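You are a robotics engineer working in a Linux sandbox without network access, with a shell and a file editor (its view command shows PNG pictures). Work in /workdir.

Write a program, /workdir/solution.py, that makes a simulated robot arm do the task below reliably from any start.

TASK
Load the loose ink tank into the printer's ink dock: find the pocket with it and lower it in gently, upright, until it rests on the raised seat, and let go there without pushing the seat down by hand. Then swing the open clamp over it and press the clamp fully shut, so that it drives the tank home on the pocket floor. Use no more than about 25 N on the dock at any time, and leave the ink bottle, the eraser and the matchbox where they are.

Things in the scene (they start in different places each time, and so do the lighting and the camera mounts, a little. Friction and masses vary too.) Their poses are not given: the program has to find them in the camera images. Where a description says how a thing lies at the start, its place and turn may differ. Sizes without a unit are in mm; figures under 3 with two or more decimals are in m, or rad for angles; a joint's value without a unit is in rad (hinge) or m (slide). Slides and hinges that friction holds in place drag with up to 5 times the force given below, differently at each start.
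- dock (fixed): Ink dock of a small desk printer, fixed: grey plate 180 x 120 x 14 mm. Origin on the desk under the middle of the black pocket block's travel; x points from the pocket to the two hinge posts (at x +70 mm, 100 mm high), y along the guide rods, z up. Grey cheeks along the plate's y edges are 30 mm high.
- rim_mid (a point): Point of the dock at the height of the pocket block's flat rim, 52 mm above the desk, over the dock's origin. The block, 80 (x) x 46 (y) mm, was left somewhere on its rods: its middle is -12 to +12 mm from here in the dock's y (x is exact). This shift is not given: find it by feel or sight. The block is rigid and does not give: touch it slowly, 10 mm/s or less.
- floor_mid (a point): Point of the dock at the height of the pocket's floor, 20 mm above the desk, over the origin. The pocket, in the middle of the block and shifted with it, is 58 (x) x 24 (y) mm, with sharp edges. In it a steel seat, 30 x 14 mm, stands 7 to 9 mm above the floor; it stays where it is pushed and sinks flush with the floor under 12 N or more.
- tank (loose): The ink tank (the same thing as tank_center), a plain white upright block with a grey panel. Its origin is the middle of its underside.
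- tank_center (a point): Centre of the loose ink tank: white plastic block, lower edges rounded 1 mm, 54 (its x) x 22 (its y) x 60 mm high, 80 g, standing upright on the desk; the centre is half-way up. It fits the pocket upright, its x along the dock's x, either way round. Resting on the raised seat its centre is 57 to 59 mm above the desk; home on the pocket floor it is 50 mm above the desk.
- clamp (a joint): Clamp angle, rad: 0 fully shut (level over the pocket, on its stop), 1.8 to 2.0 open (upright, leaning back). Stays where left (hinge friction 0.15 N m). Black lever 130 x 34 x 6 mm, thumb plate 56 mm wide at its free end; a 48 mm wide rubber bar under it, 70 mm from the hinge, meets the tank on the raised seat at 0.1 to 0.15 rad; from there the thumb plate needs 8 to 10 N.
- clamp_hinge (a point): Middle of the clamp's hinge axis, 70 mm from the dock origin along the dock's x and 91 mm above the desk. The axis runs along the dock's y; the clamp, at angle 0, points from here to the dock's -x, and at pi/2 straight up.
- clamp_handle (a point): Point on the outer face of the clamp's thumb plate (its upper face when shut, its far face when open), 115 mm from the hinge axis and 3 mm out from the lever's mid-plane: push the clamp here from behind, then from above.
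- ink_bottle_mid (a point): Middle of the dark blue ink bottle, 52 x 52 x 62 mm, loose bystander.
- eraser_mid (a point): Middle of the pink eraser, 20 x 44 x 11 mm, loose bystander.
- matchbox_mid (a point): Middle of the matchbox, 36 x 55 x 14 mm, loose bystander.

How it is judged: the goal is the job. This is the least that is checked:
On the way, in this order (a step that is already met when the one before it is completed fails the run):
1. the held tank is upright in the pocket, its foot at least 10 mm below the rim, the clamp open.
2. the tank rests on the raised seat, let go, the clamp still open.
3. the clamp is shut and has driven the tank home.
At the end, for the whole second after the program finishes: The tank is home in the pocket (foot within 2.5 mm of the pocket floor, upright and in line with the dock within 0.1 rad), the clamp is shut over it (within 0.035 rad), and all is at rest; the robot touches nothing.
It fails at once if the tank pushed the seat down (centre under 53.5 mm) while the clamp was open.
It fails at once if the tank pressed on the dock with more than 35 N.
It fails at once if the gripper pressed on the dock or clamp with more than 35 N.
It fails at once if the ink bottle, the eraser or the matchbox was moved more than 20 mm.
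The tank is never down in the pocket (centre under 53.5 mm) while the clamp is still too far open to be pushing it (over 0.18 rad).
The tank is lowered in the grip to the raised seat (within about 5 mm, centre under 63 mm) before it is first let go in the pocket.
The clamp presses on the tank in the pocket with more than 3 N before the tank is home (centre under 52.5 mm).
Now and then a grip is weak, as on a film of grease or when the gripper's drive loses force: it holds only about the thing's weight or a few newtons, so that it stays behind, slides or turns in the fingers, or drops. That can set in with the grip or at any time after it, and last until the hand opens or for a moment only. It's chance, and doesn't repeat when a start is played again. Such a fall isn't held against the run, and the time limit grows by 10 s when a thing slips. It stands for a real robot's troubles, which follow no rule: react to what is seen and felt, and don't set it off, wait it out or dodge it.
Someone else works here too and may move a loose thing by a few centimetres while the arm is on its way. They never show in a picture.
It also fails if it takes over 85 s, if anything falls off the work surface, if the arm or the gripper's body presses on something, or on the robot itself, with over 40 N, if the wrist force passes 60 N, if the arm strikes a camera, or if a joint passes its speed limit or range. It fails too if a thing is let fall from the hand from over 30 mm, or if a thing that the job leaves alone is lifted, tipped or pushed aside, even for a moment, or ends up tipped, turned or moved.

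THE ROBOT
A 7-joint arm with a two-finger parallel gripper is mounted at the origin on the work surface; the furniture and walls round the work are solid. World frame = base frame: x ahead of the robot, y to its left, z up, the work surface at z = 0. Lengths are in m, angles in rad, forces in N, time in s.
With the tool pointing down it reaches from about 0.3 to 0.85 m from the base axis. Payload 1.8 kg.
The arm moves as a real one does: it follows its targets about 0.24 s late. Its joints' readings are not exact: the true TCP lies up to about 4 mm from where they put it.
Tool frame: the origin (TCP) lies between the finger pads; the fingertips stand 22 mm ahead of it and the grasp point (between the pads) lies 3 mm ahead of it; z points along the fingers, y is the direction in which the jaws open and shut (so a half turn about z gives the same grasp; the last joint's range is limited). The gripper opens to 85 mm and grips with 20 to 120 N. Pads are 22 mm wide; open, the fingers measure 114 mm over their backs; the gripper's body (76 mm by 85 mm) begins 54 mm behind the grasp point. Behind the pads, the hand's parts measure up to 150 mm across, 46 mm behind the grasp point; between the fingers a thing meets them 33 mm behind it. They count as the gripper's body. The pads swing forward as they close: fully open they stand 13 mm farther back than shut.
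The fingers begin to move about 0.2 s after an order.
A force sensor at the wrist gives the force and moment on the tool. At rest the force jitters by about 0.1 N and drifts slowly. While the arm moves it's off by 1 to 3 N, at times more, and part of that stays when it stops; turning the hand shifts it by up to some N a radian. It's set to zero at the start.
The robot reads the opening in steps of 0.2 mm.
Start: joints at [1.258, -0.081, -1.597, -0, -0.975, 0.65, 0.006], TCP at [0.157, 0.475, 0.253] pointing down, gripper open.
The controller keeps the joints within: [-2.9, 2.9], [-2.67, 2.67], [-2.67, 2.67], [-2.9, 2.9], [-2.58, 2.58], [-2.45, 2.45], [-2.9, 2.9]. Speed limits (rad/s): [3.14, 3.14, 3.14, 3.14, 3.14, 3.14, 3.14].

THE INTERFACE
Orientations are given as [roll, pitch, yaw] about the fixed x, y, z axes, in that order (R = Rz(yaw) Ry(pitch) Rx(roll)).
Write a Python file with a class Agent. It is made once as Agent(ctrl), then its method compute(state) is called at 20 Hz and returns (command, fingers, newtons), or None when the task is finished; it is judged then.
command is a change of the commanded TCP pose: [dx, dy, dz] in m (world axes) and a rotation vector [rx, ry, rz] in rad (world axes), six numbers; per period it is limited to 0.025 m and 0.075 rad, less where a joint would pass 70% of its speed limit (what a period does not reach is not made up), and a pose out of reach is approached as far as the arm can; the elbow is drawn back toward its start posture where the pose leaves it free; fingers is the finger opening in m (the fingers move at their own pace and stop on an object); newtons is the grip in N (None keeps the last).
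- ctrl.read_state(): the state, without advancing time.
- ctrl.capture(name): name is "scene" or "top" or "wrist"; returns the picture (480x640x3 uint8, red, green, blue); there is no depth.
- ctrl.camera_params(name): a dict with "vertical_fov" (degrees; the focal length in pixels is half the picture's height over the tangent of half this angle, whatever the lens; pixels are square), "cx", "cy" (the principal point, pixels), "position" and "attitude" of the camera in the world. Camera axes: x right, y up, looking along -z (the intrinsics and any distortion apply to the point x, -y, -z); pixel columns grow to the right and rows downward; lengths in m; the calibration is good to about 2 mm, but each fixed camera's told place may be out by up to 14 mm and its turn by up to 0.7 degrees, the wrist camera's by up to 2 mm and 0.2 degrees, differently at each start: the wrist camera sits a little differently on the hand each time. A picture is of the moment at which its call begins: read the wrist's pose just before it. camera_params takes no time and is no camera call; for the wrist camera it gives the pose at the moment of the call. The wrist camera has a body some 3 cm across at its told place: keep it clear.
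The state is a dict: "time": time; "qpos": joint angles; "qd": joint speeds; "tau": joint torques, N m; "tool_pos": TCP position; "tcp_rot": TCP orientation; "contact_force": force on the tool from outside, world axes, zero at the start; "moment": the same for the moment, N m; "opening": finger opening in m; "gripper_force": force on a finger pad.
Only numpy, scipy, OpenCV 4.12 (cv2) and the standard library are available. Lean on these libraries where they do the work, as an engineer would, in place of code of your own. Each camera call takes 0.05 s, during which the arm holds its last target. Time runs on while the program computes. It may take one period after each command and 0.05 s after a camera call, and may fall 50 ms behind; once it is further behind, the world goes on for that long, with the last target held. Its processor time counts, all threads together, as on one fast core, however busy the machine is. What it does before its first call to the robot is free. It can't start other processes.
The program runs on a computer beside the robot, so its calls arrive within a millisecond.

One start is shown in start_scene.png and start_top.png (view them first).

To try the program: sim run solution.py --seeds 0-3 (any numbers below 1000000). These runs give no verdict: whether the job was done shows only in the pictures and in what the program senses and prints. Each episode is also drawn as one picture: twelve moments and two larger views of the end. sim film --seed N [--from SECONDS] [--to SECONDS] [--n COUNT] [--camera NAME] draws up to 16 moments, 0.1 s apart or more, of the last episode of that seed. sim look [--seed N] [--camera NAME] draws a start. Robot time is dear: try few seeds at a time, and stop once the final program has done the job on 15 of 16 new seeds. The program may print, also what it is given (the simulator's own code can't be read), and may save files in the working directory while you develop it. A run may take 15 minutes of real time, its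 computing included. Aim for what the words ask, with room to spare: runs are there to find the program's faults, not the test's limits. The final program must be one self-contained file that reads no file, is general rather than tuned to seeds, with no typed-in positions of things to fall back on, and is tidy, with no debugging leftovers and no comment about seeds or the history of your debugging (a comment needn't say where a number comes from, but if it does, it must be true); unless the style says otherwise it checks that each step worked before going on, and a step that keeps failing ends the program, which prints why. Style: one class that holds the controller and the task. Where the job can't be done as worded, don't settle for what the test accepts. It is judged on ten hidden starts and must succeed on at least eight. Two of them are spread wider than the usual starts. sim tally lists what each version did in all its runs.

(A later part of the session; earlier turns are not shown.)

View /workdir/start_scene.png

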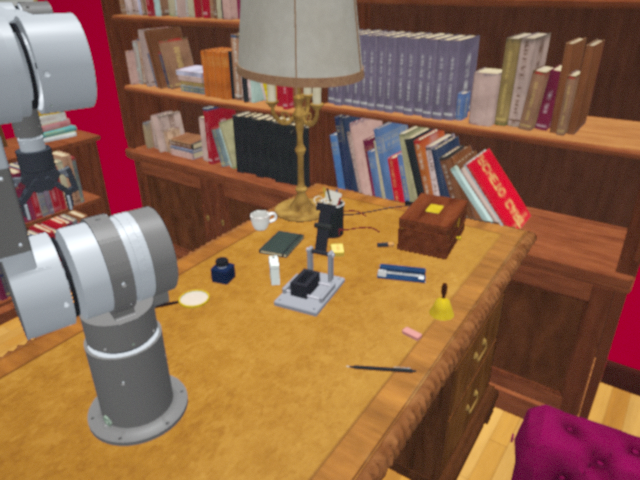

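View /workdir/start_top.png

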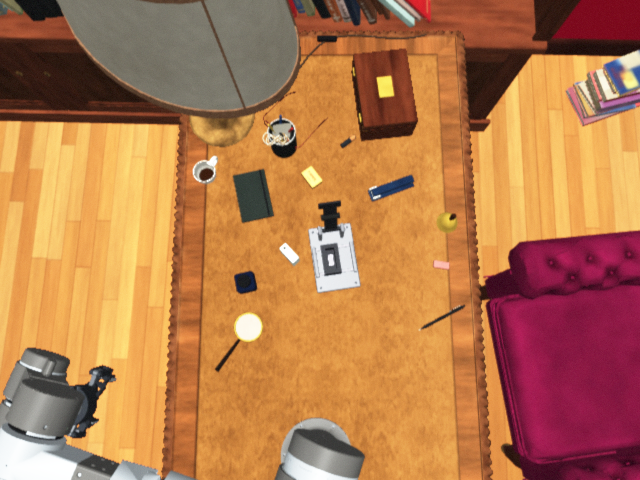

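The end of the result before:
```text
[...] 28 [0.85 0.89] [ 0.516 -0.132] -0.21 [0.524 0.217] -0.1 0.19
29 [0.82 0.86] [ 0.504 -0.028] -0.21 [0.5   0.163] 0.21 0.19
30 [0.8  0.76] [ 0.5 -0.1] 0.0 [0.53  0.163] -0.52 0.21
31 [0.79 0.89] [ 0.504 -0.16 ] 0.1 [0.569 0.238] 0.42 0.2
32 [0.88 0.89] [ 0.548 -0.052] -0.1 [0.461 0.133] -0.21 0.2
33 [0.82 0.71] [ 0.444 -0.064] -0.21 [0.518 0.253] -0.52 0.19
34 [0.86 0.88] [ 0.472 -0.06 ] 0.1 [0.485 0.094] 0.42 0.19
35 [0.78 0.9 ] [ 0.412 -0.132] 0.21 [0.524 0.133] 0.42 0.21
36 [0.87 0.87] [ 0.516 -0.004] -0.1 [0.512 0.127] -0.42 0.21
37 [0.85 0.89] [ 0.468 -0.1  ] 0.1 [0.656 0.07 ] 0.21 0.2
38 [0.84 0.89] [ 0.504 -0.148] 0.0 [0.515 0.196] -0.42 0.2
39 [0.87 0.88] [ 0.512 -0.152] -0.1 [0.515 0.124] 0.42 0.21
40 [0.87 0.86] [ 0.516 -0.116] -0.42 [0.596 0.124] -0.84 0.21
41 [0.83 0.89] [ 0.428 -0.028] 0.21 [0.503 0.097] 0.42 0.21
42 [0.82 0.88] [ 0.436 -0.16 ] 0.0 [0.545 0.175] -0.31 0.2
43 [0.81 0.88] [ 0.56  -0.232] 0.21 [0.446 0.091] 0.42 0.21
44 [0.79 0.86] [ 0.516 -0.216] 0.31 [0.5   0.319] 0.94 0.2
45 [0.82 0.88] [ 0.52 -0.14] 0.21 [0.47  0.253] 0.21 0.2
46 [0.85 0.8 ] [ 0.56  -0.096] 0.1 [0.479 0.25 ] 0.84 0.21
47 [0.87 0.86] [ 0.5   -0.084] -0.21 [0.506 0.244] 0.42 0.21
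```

```bash
cd /workdir; cat solution.py devtail.py > dev.py; sim run dev.py --seeds 0
```

```text
seed 0: ran (49.92 s, 0.17 s of it while the program computed)
  peaks (forces smoothed over 0.04 s; joint_speed as a share of its limit): {'wrist_N': 19.41, 'joint_speed': 0.41}
  printed:
    0.00 survey [ 532. -172.    0.    0.    0.  -18.] [521. 112.   0.   0.   0.  24.] (0.8443703055381775, 0.8825958967208862)
    4.12 block [ 516.68 -166.9    -1.08    0.      0.    -16.41] 1.0
    5.52 block [ 516.76 -166.66   -1.25    0.      0.    -16.4 ] 1.0
    6.07 block [ 516.8  -166.69   -1.14    0.      0.    -16.45] 1.0
    8.37 tank [512.61 107.79  -3.56   0.     0.    25.29] 1.0
    9.77 tank [512.39 107.73  -2.15   0.     0.    25.26] 1.0
    11.17 tank [512.1  107.94  -2.74   0.     0.    25.21] 1.0
    12.02 gripped [513.33 105.58  -2.95   0.     0.    25.6 ] 0.725
    13.57 held [ -17.5     2.1    53.04 -179.9   -18.07   -0.34] 0.725
    17.42 held [ -17.31    2.21   52.57 -179.9   -18.07   -0.36] 0.725
    17.67 lower
    23.27 contact 0.0271 [-1.13  0.5   3.1 ]
    25.97 seated [ 0.51  0.15 26.32  0.    0.   -0.36] 1.0
    29.67 swing
    36.12 press
    47.17 pressed [ -37.41    0.07  115.78 -179.98    0.14   -0.01] -0.0515
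    saved /workdir/d/r2180146.pkl
seed 0 drawn, picture: /workdir/pics/film_4_0.png
1 run
```

View /workdir/pics/film_4_0.png

```bash
cd /workdir; cat > show.py <<'E'
import pickle,sys,cv2,numpy as np
l,v,n=pickle.load(open(sys.argv[1],'rb'))
v=[x for x in v if x['name']=='wrist']
if len(sys.argv)>2: v=[x for x in v if float(sys.argv[2])<=x['t']<=float(sys.argv[3])]
if len(v)>16: v=[v[int(i)] for i in np.linspace(0,len(v)-1,16)]
I=[cv2.putText(x['image'][60:,80:500,::-1].copy(),f"{x['t']:.1f}",(5,25),0,.8,(255,255,0),2) for x in v]
while len(I)%4: I.append(I[0]*0)
cv2.imwrite('m.png',np.vstack([np.hstack(I[k:k+4]) for k in range(0,len(I),4)]))
E
cat > tr.py <<'E'
import pickle,sys,numpy as np
np.set_printoptions(precision=2,suppress=True,linewidth=200)
l,v,n=pickle.load(open(sys.argv[1],'rb'))
for s in [s for s in l if float(sys.argv[2])<=s['time']<=float(sys.argv[3])][::int(sys.argv[4])]:
    print(f"{s['time']:.2f}",s['tool_pos']*1e3,(s['goal'][:3,3]-s['tool_pos'])*1e3,s['f'],f"{s['opening']*1e3:.1f} {s['gripper_force']:.1f}",s['moment'])
E
f=d/r2180146.pkl; python3 show.py $f; python3 tr.py $f 11 14 2; echo; python3 tr.py $f 17.5 24.6 2; echo; python3 tr.py $f 29.5 48 4
```

View /workdir/m.png

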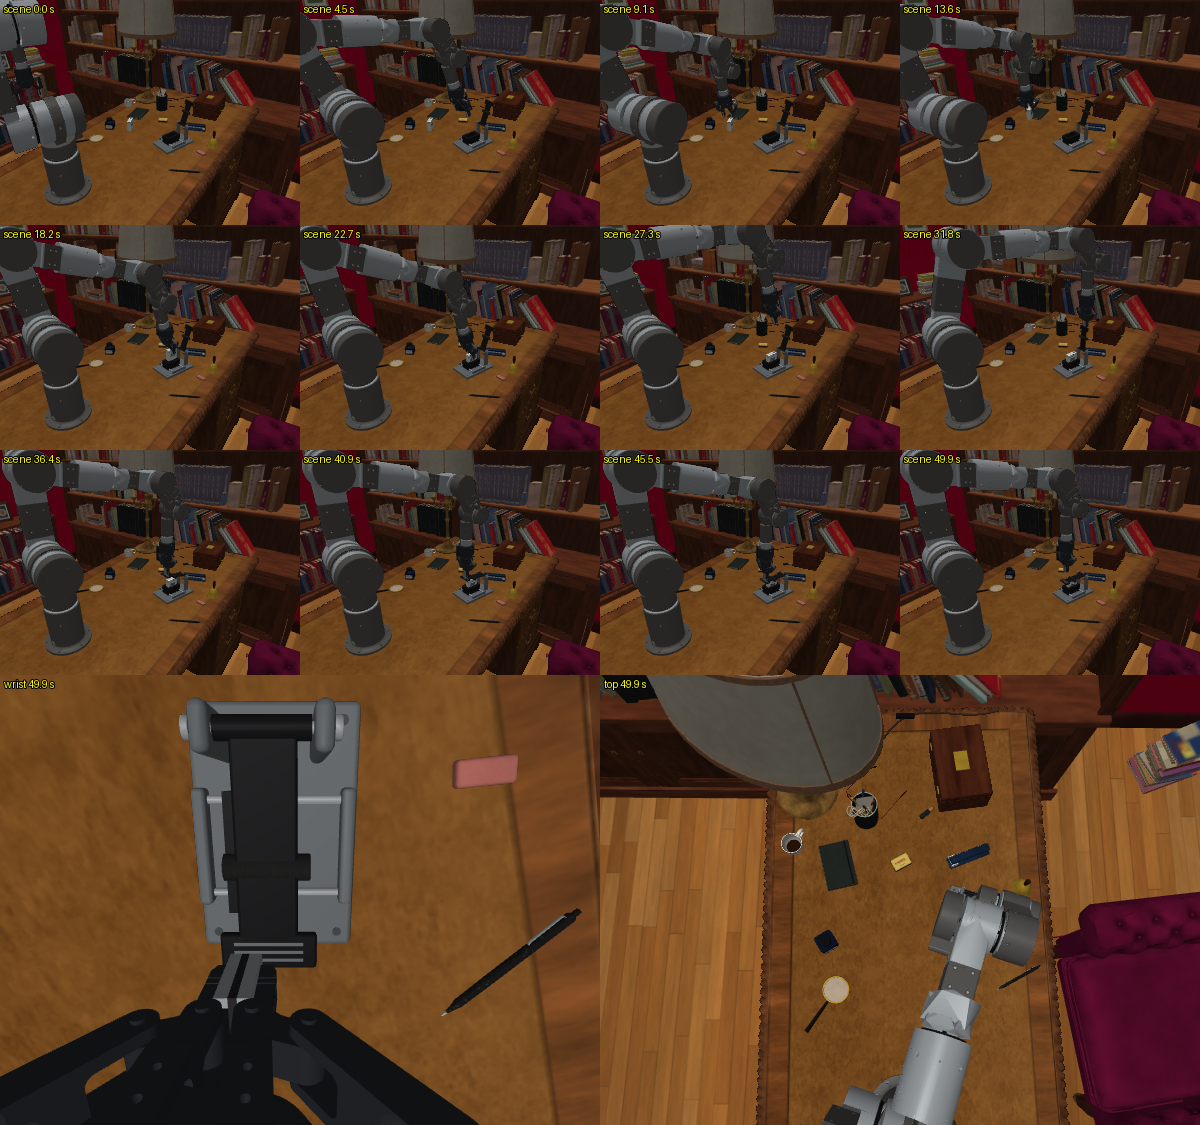

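```text
11.02 [512.84 107.54  53.61] [-0.45  0.19 -0.75] [ 4.94 -3.53  2.4 ] 37.0 0.0 [-0.2   0.05 -0.1 ]
11.12 [512.76 107.54  53.31] [-0.37  0.19 -0.46] [ 4.68 -3.64  2.41] 37.0 0.0 [-0.19  0.08 -0.11]
11.27 [512.67 107.52  53.06] [-0.28  0.21 -0.21] [ 4.74 -3.51  2.46] 37.0 0.0 [-0.19  0.06 -0.1 ]
11.37 [512.61 107.51  52.96] [-0.23  0.22 -0.11] [ 4.66 -3.55  2.47] 37.0 0.0 [-0.18  0.07 -0.1 ]
11.47 [512.59 107.51  52.91] [-0.21  0.22 -0.06] [ 4.73 -3.5   2.27] 31.2 0.0 [-0.18  0.06 -0.1 ]
11.57 [512.59 107.56  52.98] [-0.21  0.17 -0.12] [ 4.7  -3.58  1.79] 20.9 68.4 [-0.21  0.1  -0.09]
11.67 [512.63 107.56  52.93] [-0.24  0.17 -0.08] [ 4.67 -3.71  3.64] 20.9 68.4 [-0.23  0.05 -0.12]
11.77 [512.62 107.55  52.94] [-0.23  0.19 -0.09] [ 4.83 -3.58  2.59] 20.9 68.4 [-0.21  0.08 -0.1 ]
11.87 [512.62 107.55  52.94] [-0.24  0.18 -0.09] [ 4.73 -3.56  2.95] 20.9 68.4 [-0.2   0.06 -0.1 ]
11.97 [512.62 107.55  52.94] [-0.24  0.18 -0.09] [ 4.83 -3.44  2.81] 20.9 68.4 [-0.2   0.06 -0.11]
12.12 [512.62 107.55  52.94] [-0.24  0.19  2.77] [ 4.91 -3.5   2.81] 20.9 68.4 [-0.22  0.07 -0.1 ]
12.22 [512.62 107.55  52.94] [-0.23  0.19 10.9 ] [ 4.8  -3.44  2.79] 20.9 68.4 [-0.21  0.07 -0.11]
12.32 [512.59 107.53  52.97] [-0.2   0.2  23.03] [ 5.29 -3.35  1.4 ] 20.9 68.4 [-0.22  0.07 -0.1 ]
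12.42 [509.58 107.53  55.41] [ 2.8   0.2  34.95] [ 4.28 -2.87  0.87] 20.9 68.4 [-0.24  0.13 -0.09]
12.52 [508.04 107.98  64.32] [ 4.34 -0.25 40.38] [ 3.96 -2.53  0.31] 20.9 68.4 [-0.22  0.18 -0.09]
12.62 [511.71 107.88  79.8 ] [ 0.68 -0.15 37.08] [ 4.75 -3.21  2.23] 20.9 68.4 [-0.21  0.08 -0.11]
12.72 [513.1  107.81  94.64] [-0.72 -0.08 30.36] [ 4.48 -3.98  1.47] 20.9 68.4 [-0.21  0.09 -0.09]
12.82 [513.28 107.62 107.24] [-0.89  0.11 20.61] [ 4.43 -3.77  1.48] 20.9 68.4 [-0.22  0.1  -0.09]
12.92 [513.54 107.45 117.08] [-1.15  0.28 10.77] [ 4.89 -3.77  1.63] 20.9 68.4 [-0.22  0.09 -0.1 ]
13.02 [513.32 107.31 122.74] [-0.93  0.42  5.12] [ 5.19 -3.99  1.67] 20.9 68.4 [-0.23  0.09 -0.12]
13.12 [512.56 107.16 124.92] [-0.17  0.57  2.93] [ 4.66 -3.33  1.67] 20.9 68.4 [-0.21  0.1  -0.1 ]
13.22 [512.22 107.07 125.95] [0.16 0.67 1.91] [ 4.78 -3.57  1.55] 20.9 68.4 [-0.23  0.09 -0.09]
13.32 [512.28 107.04 126.66] [0.11 0.69 1.19] [ 4.9  -3.72  1.34] 20.9 68.4 [-0.22  0.11 -0.11]
13.42 [512.37 107.04 127.12] [0.02 0.7  0.73] [ 4.77 -3.42  1.48] 20.9 68.4 [-0.21  0.1  -0.09]
13.52 [512.44 107.03 127.4 ] [-0.05  0.7   0.45] [ 4.66 -3.31  1.46] 20.9 68.4 [-0.22  0.1  -0.09]
13.67 [512.53 107.04 127.64] [-0.12 -0.76  0.22] [ 4.81 -3.51  1.4 ] 20.9 68.4 [-0.23  0.11 -0.08]
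13.77 [512.54 107.01 127.72] [-0.05 -5.06  0.17] [ 4.75 -3.5   1.54] 20.9 68.4 [-0.24  0.1  -0.1 ]
13.87 [512.53 106.86 128.03] [  0.1  -12.01  -0.09] [ 4.63 -3.48  1.44] 20.9 68.4 [-0.22  0.1  -0.1 ]
13.97 [513.03 104.83 128.98] [ -0.22 -19.72  -0.97] [ 4.29 -3.13  2.02] 20.9 68.4 [-0.18  0.12 -0.09]

17.52 [ 517.83 -165.05  111.93] [-0.24  0.31 -0.22] [ 5.94 -8.9   1.54] 20.9 68.4 [-0.2   0.07 -0.17]
17.62 [ 517.8  -165.04  111.83] [-0.21  0.3  -0.12] [ 5.95 -8.94  1.49] 20.9 68.4 [-0.22  0.07 -0.17]
17.72 [ 517.78 -165.03  111.78] [-0.19  0.3  -0.77] [-0.14  0.11  0.01] 20.9 68.4 [-0.19  0.06 -0.15]
17.82 [ 517.8  -165.04  111.69] [-0.21  0.3  -1.37] [-0.02 -0.08  0.13] 20.9 68.4 [-0.21  0.06 -0.16]
17.92 [ 517.65 -165.    111.23] [-0.06  0.26 -1.61] [-0.02  0.24  0.05] 20.9 68.4 [-0.19  0.09 -0.17]
18.02 [ 517.79 -165.04  110.7 ] [-0.2   0.3  -1.79] [-0.09  0.11  0.07] 20.9 68.4 [-0.2   0.06 -0.16]
18.12 [ 517.74 -165.02  110.04] [-0.15  0.28 -1.82] [0.15 0.16 0.13] 20.9 68.4 [-0.18  0.06 -0.17]
18.22 [ 517.71 -165.02  109.35] [-0.12  0.28 -1.84] [-0.06 -0.15  0.1 ] 20.9 68.4 [-0.2   0.05 -0.15]
18.32 [ 517.73 -165.03  108.67] [-0.14  0.29 -1.86] [0.12 0.01 0.17] 20.9 68.4 [-0.2   0.06 -0.16]
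18.42 [ 517.72 -165.03  107.99] [-0.13  0.29 -1.88] [-0.06  0.04  0.26] 20.9 68.4 [-0.2   0.07 -0.16]
18.52 [ 517.73 -165.03  107.3 ] [-0.14  0.29 -1.89] [-0.   0.   0.2] 20.9 68.4 [-0.2   0.06 -0.15]
18.62 [ 517.72 -165.03  106.6 ] [-0.13  0.29 -1.89] [-0.02  0.21  0.25] 20.9 68.4 [-0.2   0.06 -0.16]
18.72 [ 517.73 -165.03  105.91] [-0.14  0.3  -1.9 ] [0.05 0.12 0.2 ] 20.9 68.4 [-0.21  0.07 -0.17]
18.82 [ 517.73 -165.04  105.21] [-0.14  0.3  -1.9 ] [-0.01  0.45  0.17] 20.9 68.4 [-0.2   0.07 -0.17]
18.92 [ 517.73 -165.04  104.51] [-0.14  0.3  -1.9 ] [0.23 0.09 0.14] 20.9 68.4 [-0.21  0.06 -0.17]
19.02 [ 517.73 -165.04  103.81] [-0.14  0.3  -1.9 ] [ 0.09 -0.14  0.06] 20.9 68.4 [-0.19  0.06 -0.17]
19.12 [ 517.73 -165.04  103.11] [-0.14  0.31 -1.9 ] [0.04 0.03 0.32] 20.9 68.4 [-0.19  0.06 -0.16]
19.22 [ 517.73 -165.04  102.41] [-0.14  0.31 -1.9 ] [-0.04  0.23  0.33] 20.9 68.4 [-0.19  0.06 -0.16]
19.32 [ 517.73 -165.05  101.72] [-0.14  0.31 -1.91] [-0.02  0.03  0.03] 20.9 68.4 [-0.2   0.08 -0.17]
19.42 [ 517.72 -165.04  101.01] [-0.13  0.31 -1.89] [0.03 0.06 0.06] 20.9 68.4 [-0.19  0.08 -0.16]
19.52 [ 517.73 -165.05  100.32] [-0.14  0.31 -1.9 ] [0.1  0.07 0.3 ] 20.9 68.4 [-0.2   0.05 -0.17]
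19.62 [ 517.72 -165.05   99.61] [-0.13  0.31 -1.89] [0.21 0.26 0.18] 20.9 68.4 [-0.19  0.07 -0.16]
19.72 [ 517.72 -165.05   98.91] [-0.13  0.31 -1.89] [-0.07  0.1   0.33] 20.9 68.4 [-0.18  0.05 -0.17]
19.82 [ 517.72 -165.05   98.21] [-0.13  0.32 -1.9 ] [-0.05 -0.02  0.34] 20.9 68.4 [-0.21  0.05 -0.16]
19.92 [ 517.73 -165.06   97.51] [-0.14  0.32 -1.9 ] [ 0.07 -0.02  0.23] 20.9 68.4 [-0.2   0.07 -0.17]
20.02 [ 517.72 -165.06   96.81] [-0.13  0.32 -1.9 ] [0.04 0.18 0.04] 20.9 68.4 [-0.19  0.09 -0.16]
20.12 [ 517.72 -165.06   96.11] [-0.13  0.32 -1.9 ] [0.09 0.1  0.27] 20.9 68.4 [-0.2   0.07 -0.16]
20.22 [ 517.72 -165.06   95.41] [-0.13  0.32 -1.9 ] [-0.1   0.07  0.28] 20.9 68.4 [-0.19  0.07 -0.15]
20.32 [ 517.71 -165.06   94.7 ] [-0.12  0.33 -1.89] [0.17 0.09 0.17] 20.9 68.4 [-0.2   0.05 -0.17]
20.42 [ 517.73 -165.07   94.02] [-0.14  0.33 -1.91] [0.13 0.08 0.14] 20.9 68.4 [-0.19  0.06 -0.17]
20.52 [ 517.72 -165.08   93.32] [-0.13  0.34 -1.91] [-0.  -0.   0.2] 20.9 68.4 [-0.19  0.07 -0.17]
20.62 [ 517.71 -165.07   92.61] [-0.12  0.33 -1.9 ] [0.27 0.11 0.05] 20.9 68.4 [-0.18  0.07 -0.17]
20.72 [ 517.72 -165.07   91.91] [-0.13  0.34 -1.9 ] [ 0.09  0.04 -0.02] 20.9 68.4 [-0.18  0.07 -0.17]
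20.82 [ 517.72 -165.08   91.22] [-0.13  0.34 -1.9 ] [-0.    0.08  0.13] 20.9 68.4 [-0.18  0.04 -0.17]
20.92 [ 517.72 -165.07   90.52] [-0.13  0.34 -1.91] [-0.14  0.05 -0.02] 20.9 68.4 [-0.19  0.06 -0.17]
21.02 [ 517.72 -165.08   89.81] [-0.13  0.34 -1.9 ] [-0.04  0.19  0.2 ] 20.9 68.4 [-0.2   0.06 -0.16]
21.12 [ 517.72 -165.08   89.11] [-0.13  0.34 -1.9 ] [0.19 0.24 0.12] 20.9 68.4 [-0.2   0.06 -0.17]
21.22 [ 517.71 -165.08   88.41] [-0.12  0.34 -1.7 ] [ 0.32 -0.01  0.36] 20.9 68.4 [-0.2   0.06 -0.17]
21.32 [ 517.71 -165.08   87.72] [-0.12  0.34 -1.3 ] [-0.06  0.32  0.06] 20.9 68.4 [-0.19  0.06 -0.16]
21.42 [ 517.66 -165.07   87.12] [-0.08  0.34 -1.01] [0.05 0.32 0.32] 20.9 68.4 [-0.19  0.06 -0.16]
21.52 [ 517.7  -165.08   86.72] [-0.11  0.35 -0.91] [-0.    0.17  0.21] 20.9 68.4 [-0.2   0.06 -0.16]
21.62 [ 517.72 -165.09   86.39] [-0.13  0.35 -0.88] [0.1  0.25 0.07] 20.9 68.4 [-0.19  0.07 -0.17]
21.72 [ 517.73 -165.09   86.06] [-0.14  0.36 -0.85] [0.16 0.18 0.12] 20.9 68.4 [-0.21  0.07 -0.16]
21.82 [ 517.72 -165.09   85.74] [-0.13  0.36 -0.83] [0.28 0.28 0.13] 20.9 68.4 [-0.19  0.06 -0.17]
21.92 [ 517.71 -165.09   85.43] [-0.12  0.35 -0.82] [0.1  0.22 0.37] 20.9 68.4 [-0.19  0.06 -0.15]
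22.02 [ 517.71 -165.1    85.13] [-0.12  0.36 -0.81] [0.1  0.22 0.19] 20.9 68.4 [-0.19  0.08 -0.16]
22.12 [ 517.71 -165.09   84.82] [-0.12  0.35 -0.81] [0.16 0.08 0.18] 20.9 68.4 [-0.19  0.05 -0.16]
22.22 [ 517.71 -165.09   84.52] [-0.12  0.36 -0.81] [0.12 0.11 0.11] 20.9 68.4 [-0.18  0.06 -0.18]
22.32 [ 517.71 -165.09   84.22] [-0.12  0.35 -0.81] [0.1  0.31 0.26] 20.9 68.4 [-0.2   0.06 -0.15]
22.42 [ 517.7  -165.09   83.91] [-0.11  0.35 -0.8 ] [0.03 0.2  0.14] 20.9 68.4 [-0.2   0.08 -0.16]
22.52 [ 517.7  -165.09   83.61] [-0.12  0.35 -0.8 ] [0.06 0.37 0.24] 20.9 68.4 [-0.19  0.07 -0.17]
22.62 [ 517.71 -165.1    83.32] [-0.12  0.36 -0.81] [-0.06  0.09  0.23] 20.9 68.4 [-0.18  0.06 -0.16]
22.72 [ 517.7  -165.09   83.01] [-0.11  0.36 -0.8 ] [0.1  0.07 0.18] 20.9 68.4 [-0.2   0.06 -0.18]
22.82 [ 517.7  -165.09   82.71] [-0.11  0.36 -0.8 ] [0.23 0.33 0.06] 20.9 68.4 [-0.19  0.06 -0.15]
22.92 [ 517.72 -165.05   82.42] [-0.13  0.31 -0.81] [0.05 0.19 0.32] 20.9 68.4 [-0.2   0.07 -0.17]
23.02 [ 517.75 -164.92   82.11] [-0.16  0.19 -0.8 ] [-0.06  0.19  0.32] 20.9 68.4 [-0.2   0.07 -0.17]
23.12 [ 517.75 -164.91   81.8 ] [-0.16  0.18 -0.79] [0.06 0.13 0.26] 20.9 68.4 [-0.2   0.06 -0.17]
23.22 [ 517.84 -164.97   81.79] [-0.25  0.23 -1.07] [-0.63  0.45  1.66] 20.9 68.6 [-0.16  0.13 -0.15]
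23.32 [ 517.9  -164.98   81.76] [-0.31  0.24  0.01] [-1.81  0.85  4.69] 20.9 68.9 [-0.13  0.24 -0.16]
23.42 [ 517.9  -164.98   81.75] [-0.31  0.25  0.02] [-2.13  0.91  5.24] 20.9 69.0 [-0.14  0.27 -0.15]
23.52 [ 517.9  -164.98   81.75] [-0.31  0.25  0.02] [-2.16  0.97  5.27] 20.9 69.0 [-0.13  0.25 -0.15]
23.62 [ 517.91 -164.98   81.76] [-0.32  0.25  0.01] [-2.16  0.91  5.24] 20.9 69.0 [-0.12  0.27 -0.17]
23.72 [ 517.91 -164.98   81.75] [-0.32  0.24  0.02] [-2.17  0.97  5.3 ] 20.9 69.0 [-0.13  0.3  -0.17]
23.82 [ 517.9  -164.98   81.75] [-0.31  0.25  0.02] [-2.19  0.89  5.26] 20.9 69.0 [-0.12  0.28 -0.16]
23.92 [ 517.91 -164.99   81.74] [-0.32  0.25  0.03] [-2.34  0.94  6.2 ] 20.9 69.1 [-0.13  0.27 -0.16]
24.07 [ 517.91 -164.98   81.73] [-0.32  0.24  0.04] [-2.57  1.1   6.83] 20.9 69.2 [-0.11  0.28 -0.17]
24.17 [ 517.92 -164.99   81.74] [-0.33  0.25  0.03] [-2.51  1.09  6.8 ] 20.9 69.2 [-0.12  0.27 -0.14]
24.27 [ 518.22 -165.06   81.33] [-0.63  0.32  0.45] [1.01 0.08 1.18] 26.9 0.0 [-0.2  -0.03 -0.16]
24.37 [ 517.87 -164.92   81.  ] [-0.28  0.19  0.77] [0.2  0.18 1.15] 37.0 0.0 [-0.21 -0.01 -0.16]
24.47 [ 517.8  -164.94   80.97] [-0.21  0.2   0.8 ] [ 0.05 -0.04  1.18] 37.0 0.0 [-0.21  0.01 -0.17]
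24.57 [ 517.83 -164.98   81.02] [-0.24  0.25  0.75] [0.22 0.16 1.09] 37.0 0.0 [-0.22  0.   -0.15]

29.52 [ 663.11 -210.04  204.84] [-0.26  0.23 -0.15] [ 0.2   0.24 -1.39] 0.0 0.0 [-0.31 -0.19 -0.1 ]
29.72 [ 663.12 -210.04  204.74] [-1.61  0.63  1.  ] [ 0.03 -0.07  0.01] 0.0 0.0 [-0.31 -0.19 -0.1 ]
29.92 [ 662.58 -209.88  203.57] [-6.59  2.1   6.2 ] [0.34 0.24 0.02] 0.0 0.0 [-0.33 -0.2  -0.09]
30.12 [ 658.52 -208.59  206.14] [-8.27  2.5   7.29] [-0.07 -0.23  0.57] 0.0 0.0 [-0.31 -0.2  -0.09]
30.32 [ 653.   -206.87  212.14] [-8.7   2.54  4.6 ] [ 0.24 -0.07 -0.07] 0.0 0.0 [-0.31 -0.2  -0.09]
30.52 [ 646.87 -204.97  215.57] [-8.68  2.44  4.1 ] [ 0.17 -0.19  0.09] 0.0 0.0 [-0.31 -0.21 -0.09]
30.72 [ 641.42 -203.26  218.69] [-9.52  2.59  3.52] [ 1.55 -0.46 -1.2 ] 0.0 0.7 [-0.41 -0.5  -0.11]
30.92 [ 636.59 -201.79  221.6 ] [-11.1    3.01   2.74] [ 4.68 -1.78 -2.45] 0.0 2.4 [-0.61 -1.08 -0.09]
31.12 [ 629.2  -199.54  223.96] [-10.24   2.69   2.12] [ 4.71 -2.08 -2.16] 0.0 2.4 [-0.66 -1.11 -0.1 ]
31.32 [ 622.21 -197.43  225.74] [-9.86  2.53  1.66] [ 5.05 -2.11 -2.04] 0.0 2.5 [-0.71 -1.1  -0.1 ]
31.52 [ 615.35 -195.35  227.08] [-9.68  2.43  1.24] [ 4.4  -2.31 -1.63] 0.0 2.5 [-0.75 -1.09 -0.09]
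31.72 [ 608.6  -193.31  228.01] [-9.64  2.36  0.79] [ 4.43 -2.24 -2.68] 0.0 2.5 [-0.81 -1.09 -0.09]
31.92 [ 601.87 -191.28  228.55] [-9.65  2.33  0.32] [ 4.44 -2.89 -3.54] -0.0 2.5 [-0.89 -1.1  -0.09]
32.12 [ 595.58 -189.3   228.85] [-10.08   2.33  -0.33] [ 4.98 -2.87 -3.61] 0.0 2.7 [-0.91 -1.2  -0.09]
32.32 [ 589.17 -187.25  228.91] [-10.37   2.26  -1.16] [ 5.55 -3.17 -4.03] 0.0 2.7 [-0.89 -1.27 -0.08]
32.52 [ 582.69 -185.34  228.5 ] [-10.52   2.3   -1.94] [ 5.68 -2.09 -3.28] 0.0 2.7 [-0.76 -1.35 -0.1 ]
32.72 [ 576.31 -183.4   227.76] [-10.69   2.3   -2.8 ] [ 6.17 -1.97 -2.57] -0.0 2.7 [-0.72 -1.37 -0.1 ]
32.92 [ 569.99 -181.51  226.58] [-10.83   2.31  -3.63] [ 6.21 -1.99 -2.72] -0.0 2.7 [-0.71 -1.41 -0.1 ]
33.12 [ 563.72 -179.63  225.01] [-10.88   2.3   -4.47] [ 6.49 -1.55 -2.09] -0.0 2.7 [-0.69 -1.41 -0.08]
33.32 [ 557.58 -177.8   223.01] [-10.92   2.29  -5.27] [ 6.6  -1.75 -1.78] -0.0 2.7 [-0.68 -1.46 -0.09]
33.52 [ 551.55 -176.    220.64] [-10.89   2.27  -6.08] [ 6.05 -1.74 -1.22] -0.0 2.7 [-0.65 -1.46 -0.1 ]
33.72 [ 545.62 -174.22  217.88] [-10.78   2.21  -6.87] [ 6.33 -1.48 -0.81] -0.0 2.6 [-0.63 -1.45 -0.09]
33.92 [ 539.81 -172.48  214.75] [-10.56   2.12  -7.65] [ 6.44 -1.53  0.53] -0.0 2.6 [-0.58 -1.41 -0.1 ]
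34.12 [ 534.13 -170.79  211.25] [-10.24   2.01  -8.4 ] [ 6.03 -1.26  0.94] -0.0 2.6 [-0.55 -1.36 -0.1 ]
34.32 [ 528.59 -169.12  207.35] [-9.8   1.85 -9.08] [ 5.71 -1.18  1.  ] -0.0 2.6 [-0.52 -1.28 -0.11]
34.52 [ 523.23 -167.52  203.1 ] [-9.27  1.67 -9.71] [ 5.55 -0.42  2.55] -0.0 2.7 [-0.46 -1.21 -0.11]
34.72 [ 517.6  -165.89  197.97] [-8.19  1.38 -9.76] [5.   0.14 3.79] -0.0 2.7 [-0.23 -1.11 -0.12]
34.92 [ 510.98 -164.04  190.88] [-5.81  0.79 -8.13] [3.41 2.97 4.81] -0.0 2.7 [ 0.21 -0.88 -0.13]
35.12 [ 506.21 -162.91  185.02] [-4.96  0.81 -7.98] [3.36 2.65 5.43] -0.0 2.7 [ 0.34 -0.77 -0.11]
35.32 [ 502.11 -161.69  179.43] [-4.44  0.66 -8.35] [2.9  3.03 5.72] -0.0 2.7 [ 0.37 -0.77 -0.14]
35.52 [ 498.31 -160.56  173.57] [-3.87  0.48 -8.64] [3.11 3.02 5.49] -0.0 2.7 [ 0.35 -0.76 -0.15]
35.72 [ 494.78 -159.53  167.34] [-3.21  0.29 -8.76] [3.   3.71 5.11] -0.0 2.7 [ 0.4  -0.77 -0.14]
35.92 [ 491.53 -158.73  160.79] [-2.46  0.24 -8.73] [3.51 3.23 5.13] -0.0 2.7 [ 0.35 -0.87 -0.15]
36.12 [ 488.74 -158.35  154.23] [-1.34  0.35 -7.32] [2.3  3.38 5.5 ] -0.0 2.7 [ 0.37 -0.65 -0.13]
36.32 [ 486.76 -157.8   148.59] [ 0.43 -0.15 -2.35] [2.34 3.32 5.19] -0.0 2.7 [ 0.44 -0.59 -0.13]
36.52 [ 486.16 -157.62  146.63] [ 0.84 -0.27 -1.06] [2.16 3.62 5.31] -0.0 2.7 [ 0.47 -0.53 -0.12]
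36.72 [ 485.86 -157.53  145.65] [ 0.95 -0.3  -0.75] [1.77 3.7  5.43] -0.0 2.7 [ 0.49 -0.53 -0.14]
36.92 [ 485.64 -157.47  144.93] [ 0.97 -0.31 -0.71] [2.04 3.85 5.49] -0.0 2.7 [ 0.46 -0.53 -0.13]
37.12 [ 485.46 -157.41  144.27] [ 0.98 -0.3  -0.73] [1.89 3.71 5.41] -0.0 2.7 [ 0.48 -0.51 -0.14]
37.32 [ 485.27 -157.35  143.62] [ 0.98 -0.31 -0.76] [1.91 3.6  5.49] -0.0 2.7 [ 0.48 -0.52 -0.12]
37.52 [ 485.1  -157.3   142.99] [ 0.98 -0.31 -0.8 ] [1.93 3.55 5.43] -0.0 2.7 [ 0.48 -0.52 -0.12]
37.72 [ 484.93 -157.25  142.36] [ 0.98 -0.31 -0.85] [1.84 3.62 5.51] -0.0 2.7 [ 0.46 -0.5  -0.14]
37.92 [ 484.76 -157.2   141.74] [ 0.97 -0.32 -0.91] [1.76 3.69 5.59] -0.0 2.7 [ 0.47 -0.52 -0.14]
38.12 [ 484.6  -157.15  141.13] [ 0.97 -0.31 -0.99] [1.71 3.71 5.45] -0.0 2.7 [ 0.48 -0.5  -0.14]
38.32 [ 484.45 -157.1   140.52] [ 0.96 -0.31 -1.05] [1.95 3.84 5.55] -0.0 2.7 [ 0.49 -0.52 -0.14]
38.52 [ 484.3  -157.05  139.92] [ 0.95 -0.31 -1.14] [1.83 3.73 5.52] -0.0 2.7 [ 0.5  -0.51 -0.13]
38.72 [ 484.15 -157.01  139.33] [ 0.94 -0.32 -1.23] [1.84 3.91 5.45] -0.0 2.7 [ 0.49 -0.52 -0.13]
38.92 [ 484.01 -156.97  138.74] [ 0.94 -0.31 -1.33] [1.86 3.85 5.49] -0.0 2.7 [ 0.49 -0.5  -0.11]
39.12 [ 483.88 -156.93  138.17] [ 0.92 -0.31 -1.44] [1.71 4.02 5.4 ] -0.0 2.7 [ 0.5  -0.48 -0.13]
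39.32 [ 483.74 -156.98  137.59] [ 0.92 -0.21 -1.55] [1.49 3.32 5.39] -0.0 2.7 [ 0.38 -0.45 -0.13]
39.52 [ 483.61 -156.95  137.03] [ 0.92 -0.2  -1.67] [1.4  3.5  5.43] -0.0 2.7 [ 0.41 -0.45 -0.13]
39.72 [ 483.49 -156.91  136.47] [ 0.9 -0.2 -1.8] [1.61 3.45 5.52] -0.0 2.7 [ 0.42 -0.45 -0.13]
39.92 [ 483.37 -156.87  135.91] [ 0.89 -0.21 -1.94] [1.62 3.53 5.59] -0.0 2.7 [ 0.4  -0.45 -0.14]
40.12 [ 483.25 -156.84  135.36] [ 0.89 -0.2  -2.07] [1.38 3.44 5.42] -0.0 2.7 [ 0.42 -0.44 -0.13]
40.32 [ 483.14 -156.8   134.81] [ 0.88 -0.2  -2.22] [1.38 3.45 5.5 ] -0.0 2.7 [ 0.42 -0.44 -0.12]
40.52 [ 483.03 -156.77  134.28] [ 0.87 -0.2  -2.37] [1.41 3.46 5.6 ] -0.0 2.7 [ 0.41 -0.43 -0.13]
40.72 [ 482.93 -156.74  133.75] [ 0.85 -0.2  -2.54] [1.3  3.45 5.62] -0.0 2.7 [ 0.43 -0.42 -0.12]
40.92 [ 482.83 -156.7   133.22] [ 0.85 -0.2  -2.7 ] [1.27 3.63 5.57] -0.0 2.7 [ 0.41 -0.4  -0.12]
41.12 [ 482.73 -156.67  132.7 ] [ 0.84 -0.2  -2.88] [1.08 3.7  5.59] -0.0 2.7 [ 0.43 -0.39 -0.13]
41.32 [ 482.64 -156.65  132.19] [ 0.83 -0.2  -3.05] [1.27 3.61 5.54] -0.0 2.7 [ 0.43 -0.38 -0.13]
41.52 [ 482.55 -156.62  131.68] [ 0.83 -0.2  -3.24] [1.11 3.65 5.46] -0.0 2.7 [ 0.43 -0.36 -0.12]
41.72 [ 482.46 -156.58  131.18] [ 0.81 -0.2  -3.44] [1.11 3.68 5.43] -0.0 2.7 [ 0.44 -0.36 -0.11]
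41.92 [ 482.38 -156.56  130.69] [ 0.81 -0.2  -3.64] [0.99 3.46 5.57] -0.0 2.7 [ 0.42 -0.34 -0.14]
42.12 [ 482.29 -156.53  130.19] [ 0.81 -0.2  -3.84] [0.97 3.59 5.49] -0.0 2.7 [ 0.45 -0.32 -0.13]
42.32 [ 482.17 -156.49  129.37] [ 0.85 -0.22 -3.71] [1.01 3.42 5.46] -0.0 2.7 [ 0.44 -0.33 -0.13]
42.52 [ 482.08 -156.46  128.69] [ 0.87 -0.23 -3.73] [0.86 3.6  6.27] -0.0 3.0 [ 0.46 -0.32 -0.12]
42.72 [ 482.08 -156.45  128.53] [ 0.79 -0.21 -4.27] [0.42 3.88 8.5 ] -0.0 4.1 [ 0.52 -0.2  -0.1 ]
42.92 [ 482.08 -156.45  128.37] [ 0.73 -0.2  -4.81] [-0.09  4.1  11.  ] -0.0 5.3 [ 0.57 -0.09 -0.13]
43.12 [ 482.04 -156.43  128.08] [ 0.69 -0.19 -5.22] [-0.47  4.31 12.45] -0.0 6.0 [ 0.61 -0.02 -0.12]
43.32 [ 481.94 -156.4   127.35] [ 0.73 -0.21 -5.19] [-0.45  4.28 12.48] -0.0 6.0 [ 0.61 -0.03 -0.12]
43.52 [ 481.85 -156.37  126.64] [ 0.77 -0.22 -5.18] [-0.49  4.4  12.25] -0.0 6.0 [ 0.6   0.01 -0.12]
43.72 [ 481.76 -156.34  125.93] [ 0.8  -0.24 -5.17] [-0.69  4.29 12.25] -0.0 6.0 [ 0.63 -0.01 -0.13]
43.92 [ 481.67 -156.32  125.21] [ 0.84 -0.24 -5.15] [-0.53  4.34 12.23] -0.0 6.0 [ 0.62  0.01 -0.12]
44.12 [ 481.6  -156.29  124.51] [ 0.87 -0.26 -5.15] [-0.53  4.35 12.33] -0.0 6.0 [ 0.62  0.01 -0.12]
44.32 [ 481.52 -156.27  123.8 ] [ 0.91 -0.27 -5.14] [-0.66  4.42 12.23] -0.0 6.0 [ 0.63  0.01 -0.13]
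44.52 [ 481.45 -156.24  123.08] [ 0.94 -0.29 -5.13] [-0.49  4.52 12.26] -0.0 6.0 [ 0.62  0.04 -0.1 ]
44.72 [ 481.39 -156.22  122.37] [ 0.97 -0.3  -5.12] [-0.62  4.41 12.22] -0.0 6.0 [ 0.63  0.03 -0.11]
44.92 [ 481.32 -156.2   121.66] [ 1.01 -0.31 -5.11] [-0.71  4.65 12.29] -0.0 6.0 [ 0.64  0.03 -0.11]
45.12 [ 481.27 -156.17  120.95] [ 1.04 -0.32 -5.1 ] [-0.73  4.39 12.3 ] -0.0 6.0 [ 0.63  0.04 -0.11]
45.32 [ 481.21 -156.15  120.24] [ 1.08 -0.34 -5.09] [-0.75  4.58 12.13] -0.0 6.1 [ 0.63  0.05 -0.12]
45.52 [ 481.16 -156.14  119.53] [ 1.11 -0.35 -5.08] [-0.9   4.42 12.27] -0.0 6.1 [ 0.65  0.05 -0.11]
45.72 [ 481.11 -156.12  118.82] [ 1.14 -0.36 -5.07] [-0.82  4.73 12.35] -0.0 6.1 [ 0.66  0.05 -0.11]
45.92 [ 481.07 -156.1   118.11] [ 1.18 -0.38 -5.07] [-0.95  4.75 12.37] -0.0 6.1 [ 0.65  0.06 -0.1 ]
46.12 [ 481.03 -156.08  117.41] [ 1.21 -0.4  -5.06] [-1.01  4.53 12.54] -0.0 6.1 [ 0.68  0.05 -0.12]
46.32 [ 481.   -156.06  116.7 ] [ 1.24 -0.42 -5.06] [-0.99  4.59 12.35] -0.0 6.2 [ 0.67  0.07 -0.1 ]
46.52 [ 480.98 -156.04  116.01] [ 1.27 -0.44 -5.07] [-1.07  4.88 12.42] -0.0 6.2 [ 0.7   0.07 -0.1 ]
46.72 [ 480.95 -156.03  115.33] [ 1.31 -0.46 -5.09] [-1.3   4.86 12.82] -0.0 6.4 [ 0.69  0.05 -0.09]
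46.92 [ 480.94 -156.02  114.74] [ 1.32 -0.46 -5.2 ] [-1.41  5.08 14.33] -0.0 7.2 [ 0.74  0.11 -0.09]
47.12 [ 480.96 -156.02  114.67] [ 1.32 -0.47 -5.84] [-2.06  5.25 16.88] -0.0 8.4 [ 0.78  0.24 -0.08]
47.32 [ 480.96 -156.03  114.61] [ 1.32 -0.46  1.54] [-2.55  5.51 18.7 ] -0.0 9.3 [ 0.81  0.31 -0.08]
47.52 [ 480.95 -156.02  114.64] [ 1.33 -0.47 19.19] [-1.54  5.07 15.68] -0.0 7.8 [ 0.73  0.14 -0.09]
47.72 [ 477.67 -156.79  122.63] [ 4.6   0.29 28.87] [-0.03  0.8  -1.06] 0.0 0.0 [-0.28 -0.17 -0.09]
47.92 [ 481.91 -158.3   144.25] [ 0.37  1.8  14.58] [ 0.99  0.42 -0.06] 0.0 0.0 [-0.31 -0.19 -0.09]
```

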